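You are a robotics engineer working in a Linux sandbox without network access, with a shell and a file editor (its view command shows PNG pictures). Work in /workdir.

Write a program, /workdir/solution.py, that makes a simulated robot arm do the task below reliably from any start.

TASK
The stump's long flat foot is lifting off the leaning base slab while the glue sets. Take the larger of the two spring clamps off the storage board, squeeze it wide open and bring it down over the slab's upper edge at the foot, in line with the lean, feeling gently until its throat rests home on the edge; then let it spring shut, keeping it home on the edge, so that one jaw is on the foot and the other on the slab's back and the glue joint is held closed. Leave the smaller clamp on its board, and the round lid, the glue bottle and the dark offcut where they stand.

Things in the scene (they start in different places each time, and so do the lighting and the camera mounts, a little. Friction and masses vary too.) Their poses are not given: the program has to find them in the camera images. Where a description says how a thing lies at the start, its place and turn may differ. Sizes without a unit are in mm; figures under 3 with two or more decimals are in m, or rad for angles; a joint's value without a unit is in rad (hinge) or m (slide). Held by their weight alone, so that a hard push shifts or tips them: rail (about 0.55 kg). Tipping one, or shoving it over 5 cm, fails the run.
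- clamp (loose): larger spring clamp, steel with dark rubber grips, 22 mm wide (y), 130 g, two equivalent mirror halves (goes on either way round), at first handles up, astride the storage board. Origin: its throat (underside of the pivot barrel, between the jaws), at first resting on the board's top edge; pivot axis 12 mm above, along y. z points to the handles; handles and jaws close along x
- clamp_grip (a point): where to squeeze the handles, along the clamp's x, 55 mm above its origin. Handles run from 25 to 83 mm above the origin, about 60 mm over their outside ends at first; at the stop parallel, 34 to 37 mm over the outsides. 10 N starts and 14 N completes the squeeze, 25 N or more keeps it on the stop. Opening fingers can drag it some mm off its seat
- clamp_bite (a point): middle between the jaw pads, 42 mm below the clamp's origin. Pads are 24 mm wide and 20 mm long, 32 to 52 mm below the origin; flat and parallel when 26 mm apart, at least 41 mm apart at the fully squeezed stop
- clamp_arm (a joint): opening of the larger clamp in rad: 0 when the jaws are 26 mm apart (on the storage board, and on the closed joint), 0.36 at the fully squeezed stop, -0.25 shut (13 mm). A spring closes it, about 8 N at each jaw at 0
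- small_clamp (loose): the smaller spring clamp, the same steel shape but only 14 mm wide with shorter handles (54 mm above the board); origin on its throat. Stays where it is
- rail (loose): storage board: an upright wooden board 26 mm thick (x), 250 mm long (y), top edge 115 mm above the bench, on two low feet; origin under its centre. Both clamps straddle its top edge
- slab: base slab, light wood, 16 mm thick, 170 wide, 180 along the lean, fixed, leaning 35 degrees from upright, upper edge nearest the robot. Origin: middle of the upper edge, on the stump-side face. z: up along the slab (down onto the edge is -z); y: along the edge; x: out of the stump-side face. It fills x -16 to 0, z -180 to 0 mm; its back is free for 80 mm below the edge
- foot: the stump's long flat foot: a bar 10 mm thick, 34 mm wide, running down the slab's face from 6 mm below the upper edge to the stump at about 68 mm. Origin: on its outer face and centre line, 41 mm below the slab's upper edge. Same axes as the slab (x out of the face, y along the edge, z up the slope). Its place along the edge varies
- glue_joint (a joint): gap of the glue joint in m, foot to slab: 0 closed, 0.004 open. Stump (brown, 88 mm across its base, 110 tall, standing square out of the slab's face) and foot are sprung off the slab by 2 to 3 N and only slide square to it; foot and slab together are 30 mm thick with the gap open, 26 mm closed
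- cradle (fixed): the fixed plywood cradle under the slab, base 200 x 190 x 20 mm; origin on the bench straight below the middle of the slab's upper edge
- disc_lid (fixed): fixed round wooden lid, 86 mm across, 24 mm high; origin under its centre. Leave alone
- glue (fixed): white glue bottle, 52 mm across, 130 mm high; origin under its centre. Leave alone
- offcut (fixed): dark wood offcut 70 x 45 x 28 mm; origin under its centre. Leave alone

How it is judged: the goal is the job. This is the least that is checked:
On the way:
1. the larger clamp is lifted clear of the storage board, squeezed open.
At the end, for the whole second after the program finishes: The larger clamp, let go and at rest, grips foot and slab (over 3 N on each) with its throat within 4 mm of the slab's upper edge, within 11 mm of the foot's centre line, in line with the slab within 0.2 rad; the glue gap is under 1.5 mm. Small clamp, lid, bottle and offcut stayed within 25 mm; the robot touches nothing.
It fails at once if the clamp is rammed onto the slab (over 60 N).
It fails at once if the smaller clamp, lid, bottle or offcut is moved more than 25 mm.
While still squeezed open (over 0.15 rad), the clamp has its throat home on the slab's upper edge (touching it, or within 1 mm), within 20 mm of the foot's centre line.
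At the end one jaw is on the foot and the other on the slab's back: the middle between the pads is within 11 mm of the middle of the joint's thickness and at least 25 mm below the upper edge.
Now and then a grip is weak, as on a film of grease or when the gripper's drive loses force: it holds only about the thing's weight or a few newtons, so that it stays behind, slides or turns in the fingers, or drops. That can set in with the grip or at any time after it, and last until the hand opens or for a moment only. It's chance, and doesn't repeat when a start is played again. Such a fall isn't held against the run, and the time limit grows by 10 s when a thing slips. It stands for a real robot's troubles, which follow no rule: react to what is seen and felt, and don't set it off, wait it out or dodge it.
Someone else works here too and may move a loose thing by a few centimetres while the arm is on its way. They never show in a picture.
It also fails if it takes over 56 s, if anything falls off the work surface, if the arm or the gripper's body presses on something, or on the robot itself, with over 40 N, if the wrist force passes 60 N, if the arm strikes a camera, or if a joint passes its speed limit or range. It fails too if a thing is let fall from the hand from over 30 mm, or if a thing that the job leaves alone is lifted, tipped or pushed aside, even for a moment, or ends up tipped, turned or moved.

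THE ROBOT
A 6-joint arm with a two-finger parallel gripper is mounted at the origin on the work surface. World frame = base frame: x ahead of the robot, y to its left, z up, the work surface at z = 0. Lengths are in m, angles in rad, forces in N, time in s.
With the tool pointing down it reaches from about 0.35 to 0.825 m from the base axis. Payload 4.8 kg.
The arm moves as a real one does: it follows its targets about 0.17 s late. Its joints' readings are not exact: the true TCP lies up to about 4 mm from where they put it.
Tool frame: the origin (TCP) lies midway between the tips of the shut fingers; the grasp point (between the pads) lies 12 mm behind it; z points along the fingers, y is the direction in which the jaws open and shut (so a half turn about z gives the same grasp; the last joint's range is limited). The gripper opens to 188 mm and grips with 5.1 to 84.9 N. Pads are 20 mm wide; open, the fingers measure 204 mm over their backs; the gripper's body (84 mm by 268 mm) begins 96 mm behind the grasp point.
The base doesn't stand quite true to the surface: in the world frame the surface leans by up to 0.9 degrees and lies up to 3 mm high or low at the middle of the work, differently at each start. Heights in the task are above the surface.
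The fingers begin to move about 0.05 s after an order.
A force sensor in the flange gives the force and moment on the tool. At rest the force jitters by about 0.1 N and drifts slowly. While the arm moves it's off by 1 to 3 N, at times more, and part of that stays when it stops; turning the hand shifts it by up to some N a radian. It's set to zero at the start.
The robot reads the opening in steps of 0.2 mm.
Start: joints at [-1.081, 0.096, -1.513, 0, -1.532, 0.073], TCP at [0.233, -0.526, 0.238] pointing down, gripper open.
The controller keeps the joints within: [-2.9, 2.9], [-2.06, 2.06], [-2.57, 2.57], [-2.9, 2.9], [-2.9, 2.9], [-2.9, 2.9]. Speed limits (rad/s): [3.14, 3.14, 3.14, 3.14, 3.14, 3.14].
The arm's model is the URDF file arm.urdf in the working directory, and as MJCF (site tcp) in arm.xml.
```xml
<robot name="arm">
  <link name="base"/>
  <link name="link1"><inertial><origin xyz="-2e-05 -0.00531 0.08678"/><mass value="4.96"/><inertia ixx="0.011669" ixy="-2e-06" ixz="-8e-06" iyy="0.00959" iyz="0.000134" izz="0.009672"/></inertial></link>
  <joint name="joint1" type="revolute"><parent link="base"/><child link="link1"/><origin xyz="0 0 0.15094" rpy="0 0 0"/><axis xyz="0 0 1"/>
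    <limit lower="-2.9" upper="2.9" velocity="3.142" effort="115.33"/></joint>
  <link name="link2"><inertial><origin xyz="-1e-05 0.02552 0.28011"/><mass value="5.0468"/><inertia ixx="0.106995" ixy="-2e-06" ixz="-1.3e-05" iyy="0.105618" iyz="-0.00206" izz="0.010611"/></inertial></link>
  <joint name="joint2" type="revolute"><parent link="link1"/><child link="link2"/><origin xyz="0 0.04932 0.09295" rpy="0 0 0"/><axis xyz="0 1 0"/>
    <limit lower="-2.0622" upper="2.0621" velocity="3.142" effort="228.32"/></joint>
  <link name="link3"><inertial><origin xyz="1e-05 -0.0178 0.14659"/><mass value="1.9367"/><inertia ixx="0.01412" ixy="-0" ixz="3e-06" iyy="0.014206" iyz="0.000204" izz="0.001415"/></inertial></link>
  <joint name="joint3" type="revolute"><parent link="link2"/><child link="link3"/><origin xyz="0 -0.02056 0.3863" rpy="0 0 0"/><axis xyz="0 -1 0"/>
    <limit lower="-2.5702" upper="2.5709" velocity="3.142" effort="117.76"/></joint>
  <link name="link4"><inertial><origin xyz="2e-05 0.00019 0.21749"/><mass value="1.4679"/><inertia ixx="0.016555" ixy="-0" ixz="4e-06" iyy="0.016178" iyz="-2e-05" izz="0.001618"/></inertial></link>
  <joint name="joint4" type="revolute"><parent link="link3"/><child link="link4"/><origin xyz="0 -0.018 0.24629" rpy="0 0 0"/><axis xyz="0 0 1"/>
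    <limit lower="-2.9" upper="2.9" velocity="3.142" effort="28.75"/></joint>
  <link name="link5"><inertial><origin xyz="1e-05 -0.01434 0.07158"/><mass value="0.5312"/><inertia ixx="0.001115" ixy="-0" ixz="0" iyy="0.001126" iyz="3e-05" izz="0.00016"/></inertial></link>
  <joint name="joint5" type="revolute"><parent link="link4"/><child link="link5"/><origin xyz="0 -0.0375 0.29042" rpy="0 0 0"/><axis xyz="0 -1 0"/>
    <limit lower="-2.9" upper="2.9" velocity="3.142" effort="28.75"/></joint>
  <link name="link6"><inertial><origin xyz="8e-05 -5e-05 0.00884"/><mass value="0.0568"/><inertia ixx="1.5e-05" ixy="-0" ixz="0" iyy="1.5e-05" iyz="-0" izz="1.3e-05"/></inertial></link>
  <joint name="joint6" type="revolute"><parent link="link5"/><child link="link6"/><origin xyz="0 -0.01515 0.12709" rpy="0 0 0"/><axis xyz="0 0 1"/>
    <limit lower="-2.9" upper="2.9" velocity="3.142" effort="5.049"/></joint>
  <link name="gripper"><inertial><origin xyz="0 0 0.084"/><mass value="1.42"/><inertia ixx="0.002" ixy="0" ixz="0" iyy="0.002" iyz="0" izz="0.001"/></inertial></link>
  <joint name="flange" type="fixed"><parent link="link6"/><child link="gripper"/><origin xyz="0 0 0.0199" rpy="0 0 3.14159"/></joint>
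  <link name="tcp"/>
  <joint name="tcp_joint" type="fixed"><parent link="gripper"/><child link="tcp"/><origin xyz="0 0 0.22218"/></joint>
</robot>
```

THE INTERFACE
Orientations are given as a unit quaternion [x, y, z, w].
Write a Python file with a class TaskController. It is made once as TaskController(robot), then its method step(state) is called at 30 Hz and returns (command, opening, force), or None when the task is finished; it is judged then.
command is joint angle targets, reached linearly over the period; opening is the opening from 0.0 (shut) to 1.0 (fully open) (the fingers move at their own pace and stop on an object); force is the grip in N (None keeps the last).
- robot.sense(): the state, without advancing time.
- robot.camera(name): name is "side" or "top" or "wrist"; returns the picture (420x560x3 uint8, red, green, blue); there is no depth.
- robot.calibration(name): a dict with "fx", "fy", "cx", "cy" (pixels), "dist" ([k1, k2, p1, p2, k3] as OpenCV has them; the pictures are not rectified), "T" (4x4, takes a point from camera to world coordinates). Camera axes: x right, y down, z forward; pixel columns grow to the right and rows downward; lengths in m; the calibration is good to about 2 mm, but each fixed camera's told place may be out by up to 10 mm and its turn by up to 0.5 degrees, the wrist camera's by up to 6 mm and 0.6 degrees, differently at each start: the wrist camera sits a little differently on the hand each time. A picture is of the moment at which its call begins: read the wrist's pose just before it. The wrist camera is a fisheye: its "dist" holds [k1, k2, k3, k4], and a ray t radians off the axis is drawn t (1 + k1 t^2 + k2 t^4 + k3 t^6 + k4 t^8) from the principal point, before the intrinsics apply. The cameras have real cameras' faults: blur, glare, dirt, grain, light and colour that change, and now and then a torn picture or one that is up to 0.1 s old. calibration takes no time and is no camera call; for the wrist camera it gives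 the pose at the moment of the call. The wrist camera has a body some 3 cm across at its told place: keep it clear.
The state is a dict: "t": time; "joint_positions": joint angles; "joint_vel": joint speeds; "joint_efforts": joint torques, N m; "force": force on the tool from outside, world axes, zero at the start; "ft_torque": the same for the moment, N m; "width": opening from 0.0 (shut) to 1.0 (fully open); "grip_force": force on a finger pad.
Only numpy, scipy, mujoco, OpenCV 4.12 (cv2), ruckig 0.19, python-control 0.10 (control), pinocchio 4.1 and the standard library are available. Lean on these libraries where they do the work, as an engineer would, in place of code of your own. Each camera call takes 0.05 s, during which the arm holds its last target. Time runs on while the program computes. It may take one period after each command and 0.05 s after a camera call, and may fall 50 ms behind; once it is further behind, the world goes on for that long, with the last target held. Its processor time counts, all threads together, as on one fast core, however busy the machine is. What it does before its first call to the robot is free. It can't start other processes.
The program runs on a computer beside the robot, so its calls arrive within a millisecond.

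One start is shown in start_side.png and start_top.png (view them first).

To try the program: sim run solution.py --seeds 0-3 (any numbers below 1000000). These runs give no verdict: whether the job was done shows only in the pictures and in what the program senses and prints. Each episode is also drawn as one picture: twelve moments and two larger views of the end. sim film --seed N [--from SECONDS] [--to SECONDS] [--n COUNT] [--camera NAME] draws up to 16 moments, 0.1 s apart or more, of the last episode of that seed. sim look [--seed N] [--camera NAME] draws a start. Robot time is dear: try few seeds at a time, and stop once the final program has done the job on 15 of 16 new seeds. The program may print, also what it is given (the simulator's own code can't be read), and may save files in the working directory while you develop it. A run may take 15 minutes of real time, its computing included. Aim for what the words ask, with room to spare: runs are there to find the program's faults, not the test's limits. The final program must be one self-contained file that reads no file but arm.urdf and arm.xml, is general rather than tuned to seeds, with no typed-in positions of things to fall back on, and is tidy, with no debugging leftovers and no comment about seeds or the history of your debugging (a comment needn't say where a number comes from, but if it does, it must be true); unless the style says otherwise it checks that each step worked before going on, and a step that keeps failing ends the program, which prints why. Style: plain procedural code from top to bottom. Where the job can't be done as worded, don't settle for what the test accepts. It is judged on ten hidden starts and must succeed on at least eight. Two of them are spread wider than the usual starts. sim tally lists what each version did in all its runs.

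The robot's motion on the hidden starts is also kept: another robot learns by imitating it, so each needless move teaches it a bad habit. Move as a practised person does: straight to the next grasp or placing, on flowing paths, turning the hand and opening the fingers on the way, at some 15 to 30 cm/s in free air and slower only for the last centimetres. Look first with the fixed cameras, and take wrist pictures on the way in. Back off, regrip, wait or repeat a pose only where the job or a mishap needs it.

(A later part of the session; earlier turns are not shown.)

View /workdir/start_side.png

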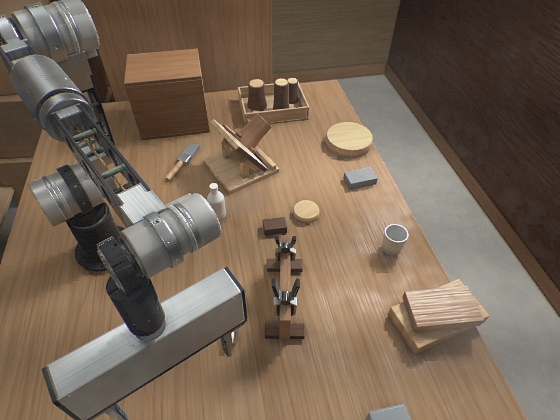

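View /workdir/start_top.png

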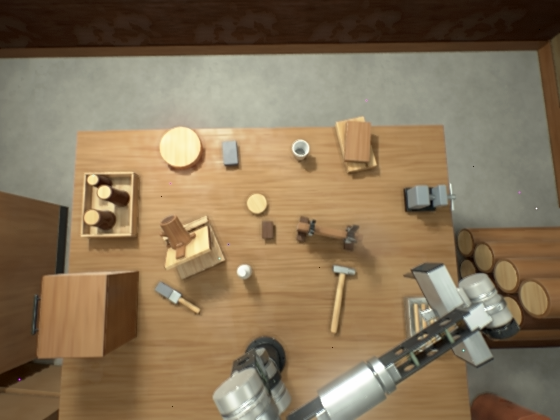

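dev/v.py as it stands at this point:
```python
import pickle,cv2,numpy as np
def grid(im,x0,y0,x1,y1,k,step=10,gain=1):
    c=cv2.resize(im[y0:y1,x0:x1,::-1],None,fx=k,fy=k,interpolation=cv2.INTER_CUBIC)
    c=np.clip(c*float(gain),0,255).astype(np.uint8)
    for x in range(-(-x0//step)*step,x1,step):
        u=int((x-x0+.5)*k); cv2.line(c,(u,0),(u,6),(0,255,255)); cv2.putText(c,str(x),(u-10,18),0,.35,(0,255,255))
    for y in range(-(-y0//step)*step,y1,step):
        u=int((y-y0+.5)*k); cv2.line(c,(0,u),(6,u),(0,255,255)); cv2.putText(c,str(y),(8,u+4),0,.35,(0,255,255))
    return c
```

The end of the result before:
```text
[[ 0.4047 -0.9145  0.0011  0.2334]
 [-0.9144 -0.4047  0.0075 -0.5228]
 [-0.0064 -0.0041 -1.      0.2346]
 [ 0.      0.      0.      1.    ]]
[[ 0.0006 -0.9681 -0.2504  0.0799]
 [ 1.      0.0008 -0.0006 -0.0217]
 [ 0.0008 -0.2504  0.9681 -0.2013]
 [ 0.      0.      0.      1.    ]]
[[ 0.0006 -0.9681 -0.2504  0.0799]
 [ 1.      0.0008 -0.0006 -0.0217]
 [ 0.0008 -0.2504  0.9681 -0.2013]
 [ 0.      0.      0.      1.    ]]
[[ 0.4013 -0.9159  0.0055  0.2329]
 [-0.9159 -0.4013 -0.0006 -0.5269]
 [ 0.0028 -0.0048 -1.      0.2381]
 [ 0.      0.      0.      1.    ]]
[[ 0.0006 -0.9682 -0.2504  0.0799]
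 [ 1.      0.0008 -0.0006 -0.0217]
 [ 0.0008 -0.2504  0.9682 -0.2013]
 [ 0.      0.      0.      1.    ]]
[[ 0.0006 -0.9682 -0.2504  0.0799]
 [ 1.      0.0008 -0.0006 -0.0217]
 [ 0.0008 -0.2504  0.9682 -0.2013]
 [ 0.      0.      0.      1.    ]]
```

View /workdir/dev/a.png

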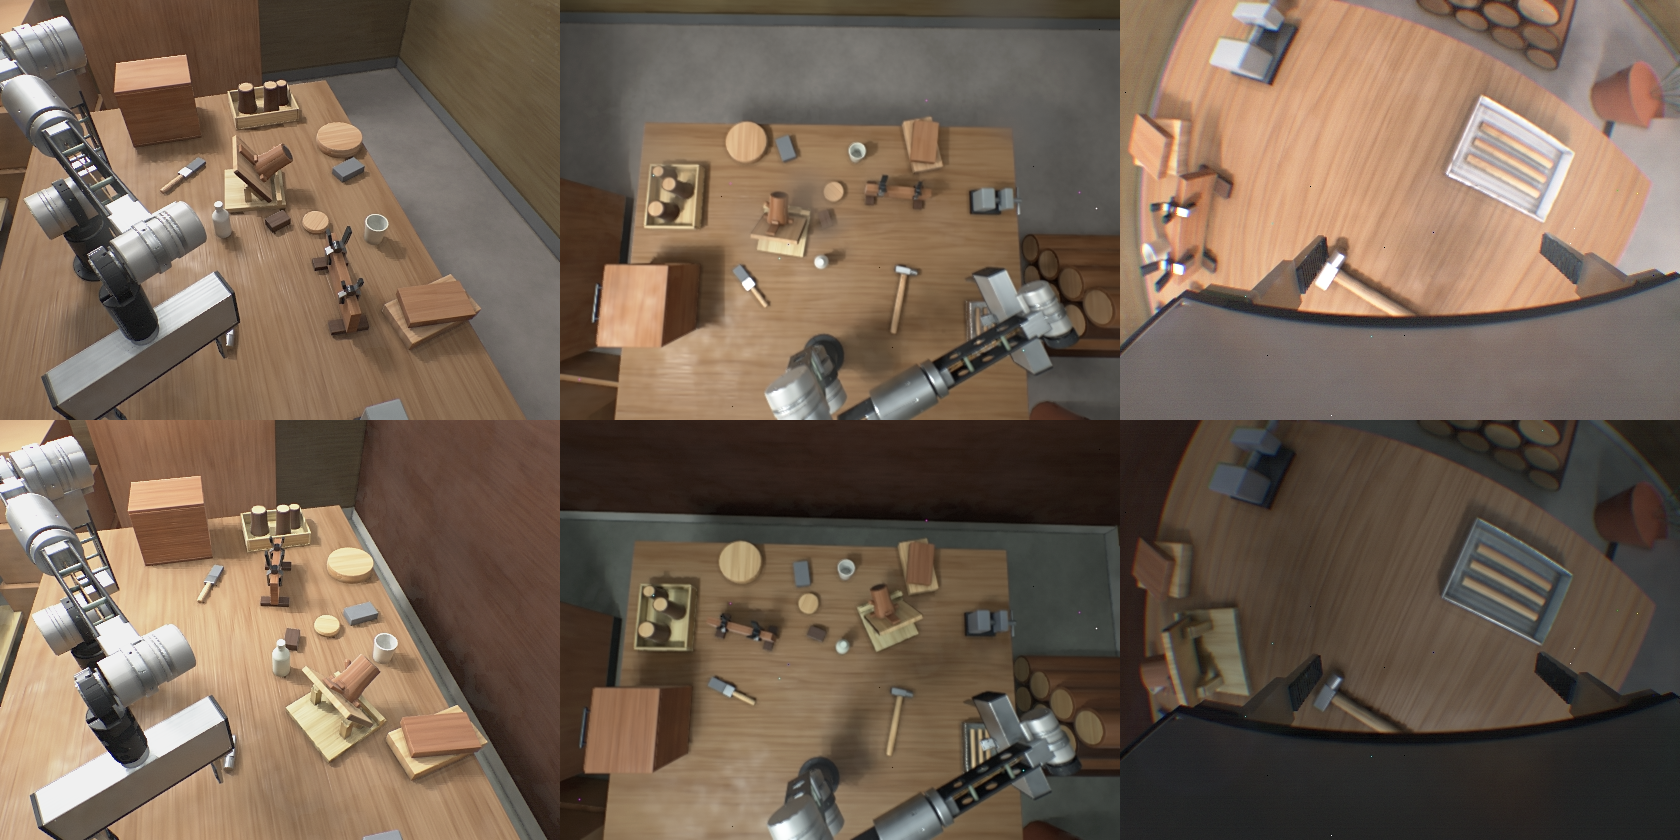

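```bash
cd /workdir/dev; cat > geo.py <<'E'
import numpy as np, mujoco, cv2
from scipy.spatial.transform import Rotation as Ro
m=mujoco.MjModel.from_xml_path('/workdir/arm.xml');D=mujoco.MjData(m)
def fk(q):
    D.qpos[:]=q;mujoco.mj_kinematics(m,D)
    T=np.eye(4);T[:3,:3]=D.site_xmat[0].reshape(3,3);T[:3,3]=D.site_xpos[0];return T
def ik(T,q):
    q=np.array(q,float);J=np.zeros((6,6))
    for i in range(100):
        C=fk(q);e=np.r_[T[:3,3]-C[:3,3],Ro.from_matrix(T[:3,:3]@C[:3,:3].T).as_rotvec()]
        if np.abs(e).max()<1e-6:break
        mujoco.mj_comPos(m,D);mujoco.mj_jacSite(m,D,J[:3],J[3:],0)
        dq=np.linalg.solve(J.T@J+1e-5*np.eye(6),J.T@e);q+=dq*min(1,.3/np.abs(dq).max())
    return q
def pose(p,yaw=0,pitch=0,roll=0):
    T=np.eye(4);T[:3,:3]=Ro.from_euler('ZYX',[yaw,pitch,roll]).as_matrix();T[:3,3]=p;return T
def back(c,uv,z):
    K=np.array([[c['fx'],0,c['cx']],[0,c['fy'],c['cy']],[0,0,1]])
    f=cv2.fisheye.undistortPoints if len(c['dist'])==4 else cv2.undistortPoints
    n=f(np.array(uv,float).reshape(-1,1,2),K,np.array(c['dist'])).reshape(-1,2)
    r=np.c_[n,np.ones(len(n))]@c['T'][:3,:3].T;o=c['T'][:3,3]
    return o+r*((z-o[2])/r[:,2])[:,None]
G=np.array([[0,-1,0,0],[-1,0,0,0],[0,0,-1,0],[0,0,0,1.]])
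E
python3 -c "
from geo import *;from v import *
d=pickle.load(open('data/start0.pkl','rb'));c,im=d['top'][0]
cv2.imwrite('a.png',grid(im,170,160,390,270,7))
print(back(c,[(306,186),(371,190)],.115));print(back(c,[(191,233),(247,238)],.177))"
```

View /workdir/dev/a.png

```text
[[ 0.65927751 -0.15978588  0.115     ]
 [ 0.64512227 -0.40988691  0.115     ]]
[[0.47018571 0.25922998 0.177     ]
 [0.45376921 0.0569909  0.177     ]]
```

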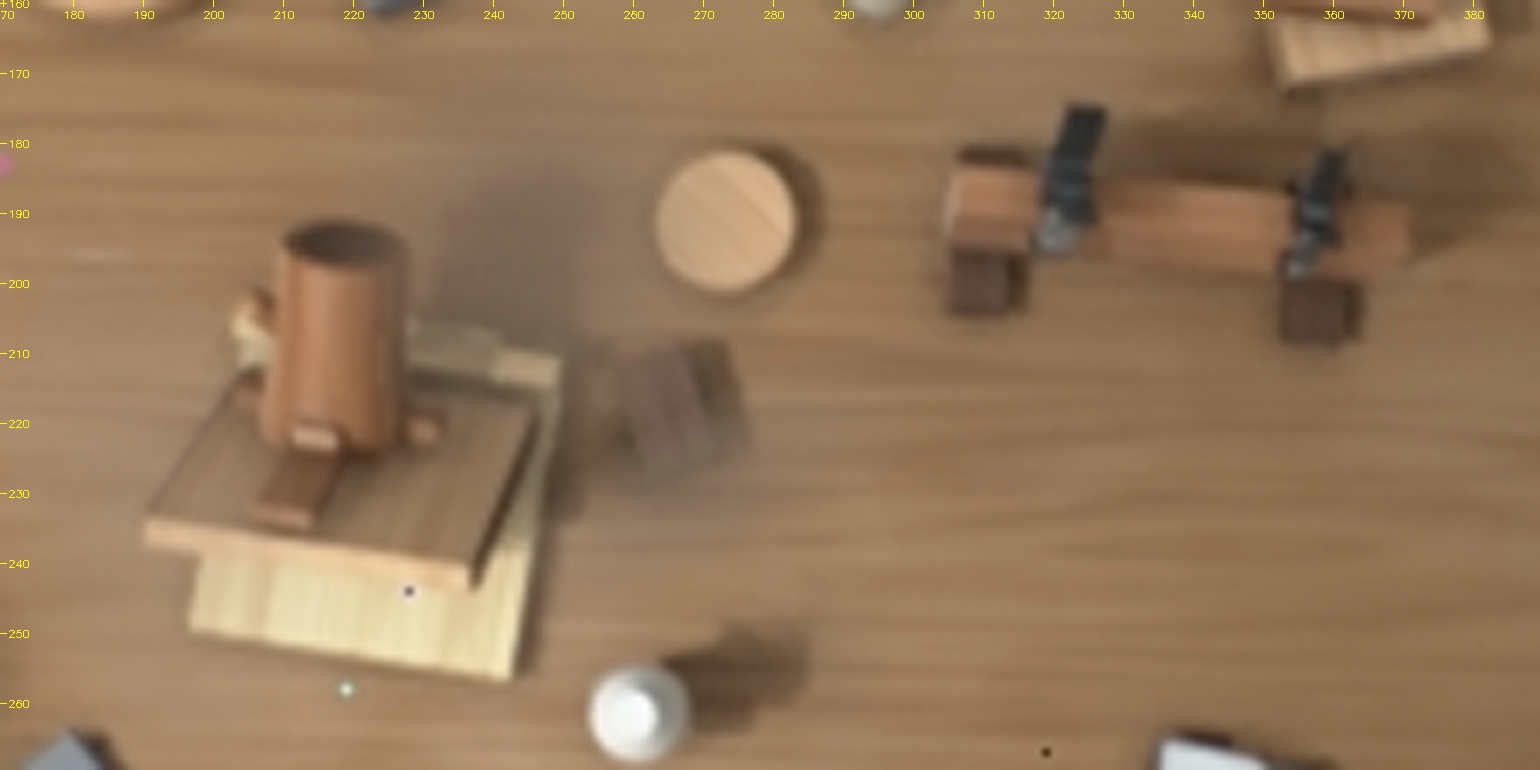

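```bash
cd /workdir/dev; cat > scan.py <<'E'
import sys;sys.path.insert(0,'/workdir/dev')
from geo import *
import pickle
def rx(a): return pose([0,0,0],roll=a)
def tr(x,y,z): return pose([x,y,z])
class TaskController:
    def __init__(s,r): s.r=r;s.g=s.run();s.op=1.
    def step(s,st):
        s.st=st;return next(s.g,None)
    def go(s,T,dur=None):
        q0=s.q;q1=ik(T,q0);dur=max(.6,np.abs(q1-q0).max()*1.3);n=int(dur*30)
        assert np.abs(q1).max()<2.85,q1
        for i in range(1,n+1):
            u=i/n;s.q=q0+(q1-q0)*u*u*(3-2*u);yield s.q,s.op,30
        for i in range(16): yield s.q,s.op,30
    def snap(s):
        s.log.append((s.r.sense(),s.r.calibration('wrist'),s.r.camera('wrist'),s.r.camera('wrist')))
    def run(s):
        s.log=[];s.q=np.array(s.st['joint_positions']);s.snap()
        for op in (.75,.5,.25,0.,.55):
            s.op=op
            for i in range(22): yield s.q,s.op,30
            s.snap()
        C=pose([.655,-.22,.115],yaw=-.06)
        yield from s.go(pose([.4,-.45,.35],yaw=-.5)@G)
        for T in [C@tr(0,0,.25)@G,C@tr(0,0,.16)@G,C@tr(0,0,.10)@G,C@tr(-.06,0,.12)@pose([0,0,0],pitch=-.6)@G,C@tr(0,.08,.12)@G,C@tr(0,.07,.11)@rx(-.6)@G,C@tr(0,.09,.10)@rx(-1.1)@G, C@tr(0,0,.2)@G]:
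            yield from s.go(T);s.snap()
        S=pose([.456,.175,.177],yaw=-.16);L=S@pose([0,0,0],pitch=-.611)
        for T in [S@tr(0,-.1,.2)@G,S@tr(0,0,.12)@G,S@tr(0.06,0,.12)@pose([0,0,0],pitch=.3)@G,L@tr(0,0,.15)@G,L@tr(0,0,.05)@G,L@tr(0,-.1,.08)@rx(.7)@G]:
            yield from s.go(T);s.snap()
        pickle.dump(s.log,open('/workdir/dev/data/scan0.pkl','wb'))
E
cd ..; sim run dev/scan.py --seeds 0; cd dev; python3 -c "
from v import *
L=pickle.load(open('data/scan0.pkl','rb'));print(len(L))
ims=[l[3][:,:,::-1] for l in L]
cv2.imwrite('a.png',np.vstack([np.hstack(ims[i*3+5:i*3+8]) for i in range(5)]))"
```

View /workdir/dev/a.png

```text
seed 0: ran (29.07 s)
  peaks (forces smoothed over 0.04 s; joint_speed as a share of its limit): {'wrist_N': 8.49, 'joint_speed': 0.43}
seed 0 drawn, picture: /workdir/pics/film_3_0.png
1 run
20
```

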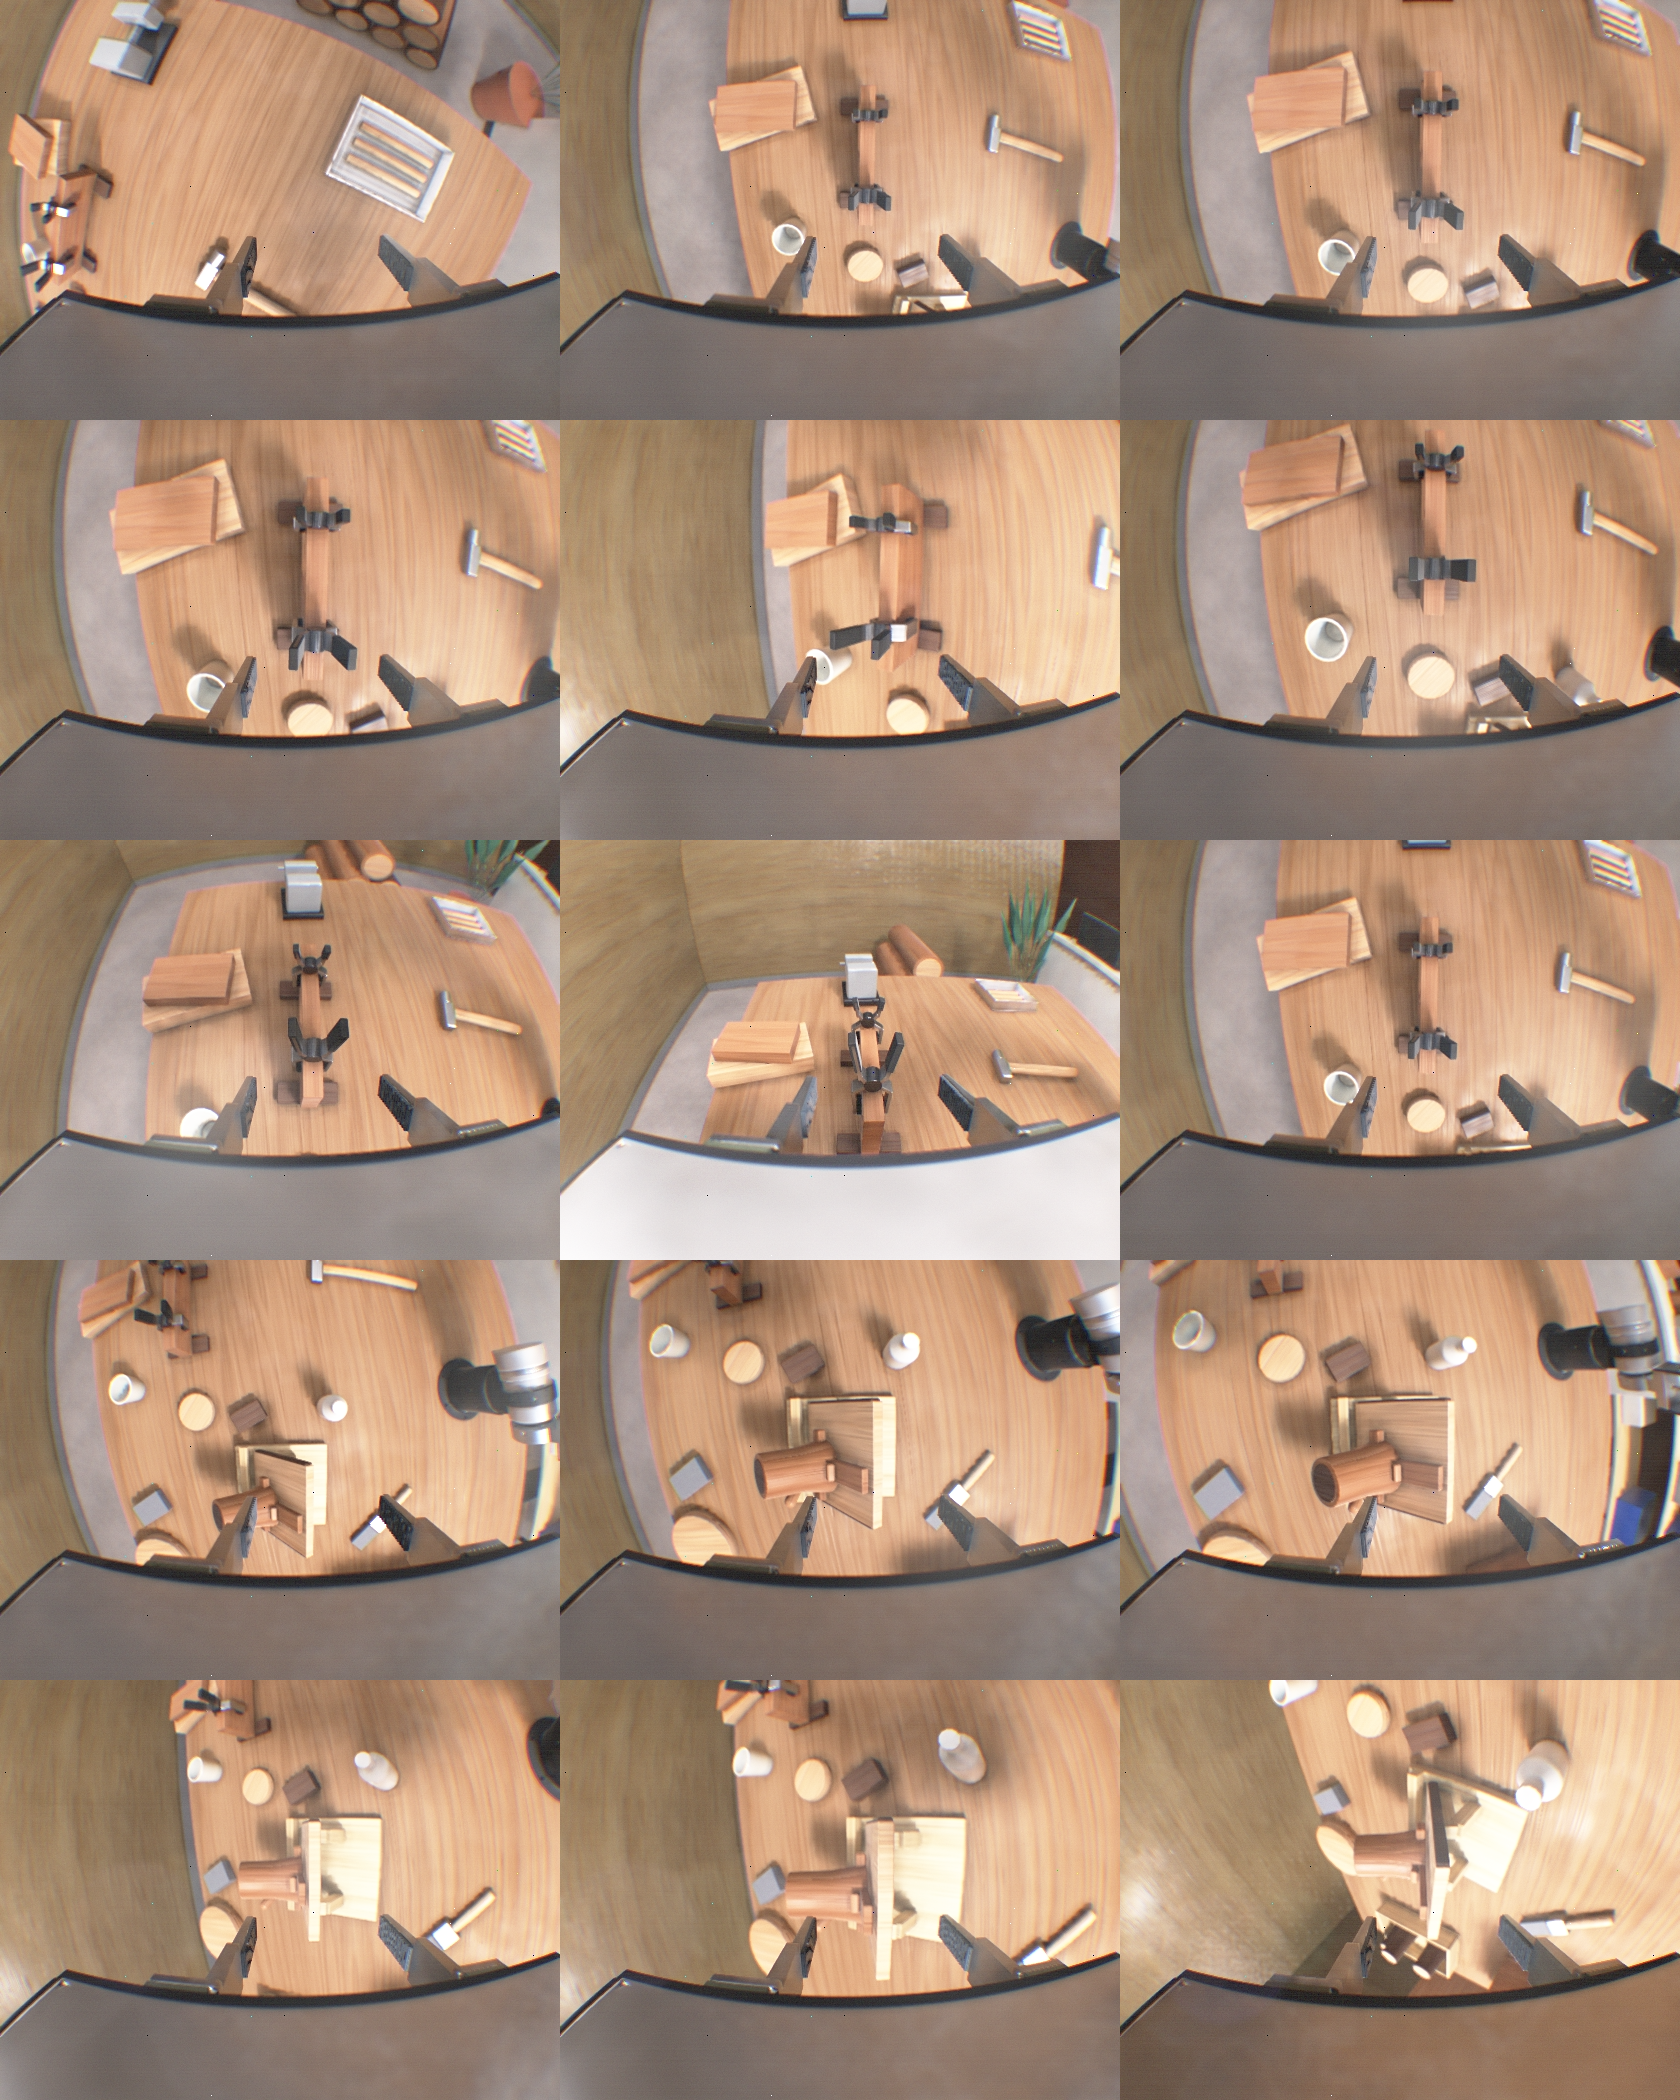

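```bash
cd /workdir/dev; python3 -c "
from v import *
L=pickle.load(open('data/scan0.pkl','rb'))
def im(i): return ((L[i][2].astype(float)+L[i][3])/2).astype(np.uint8)
cv2.imwrite('a.png',np.vstack([np.hstack([grid(im(8),260,170,380,270,6,gain=1.4),grid(im(9),260,170,380,270,6,gain=1.4)]),np.hstack([grid(im(11),260,165,380,275,6,gain=1.4),grid(im(12),260,180,380,290,6,gain=1.4)])]))
cv2.imwrite('b.png',np.vstack([np.hstack([grid(im(15),180,120,360,280,5),grid(im(16),180,120,360,280,5)]),np.hstack([grid(im(18),220,130,400,305,5),grid(im(19),220,85,400,260,5)])]))
cv2.imwrite('c.png',np.vstack([grid(im(0),130,220,500,325,5,gain=1.6),grid(im(4),130,220,500,325,5,gain=1.6),grid(im(7),130,220,500,325,5,gain=1.6)]))
for l in L[:7]: print(l[0]['width'])
"
```

View /workdir/dev/a.png

View /workdir/dev/b.png

View /workdir/dev/c.png

View /workdir/pics/film_3_0.png

```text
0.9996386054421768
0.7500425170068028
0.5004464285714286
0.24959608843537415
0.0025085034013605442
0.5493622448979593
0.5506164965986395
```

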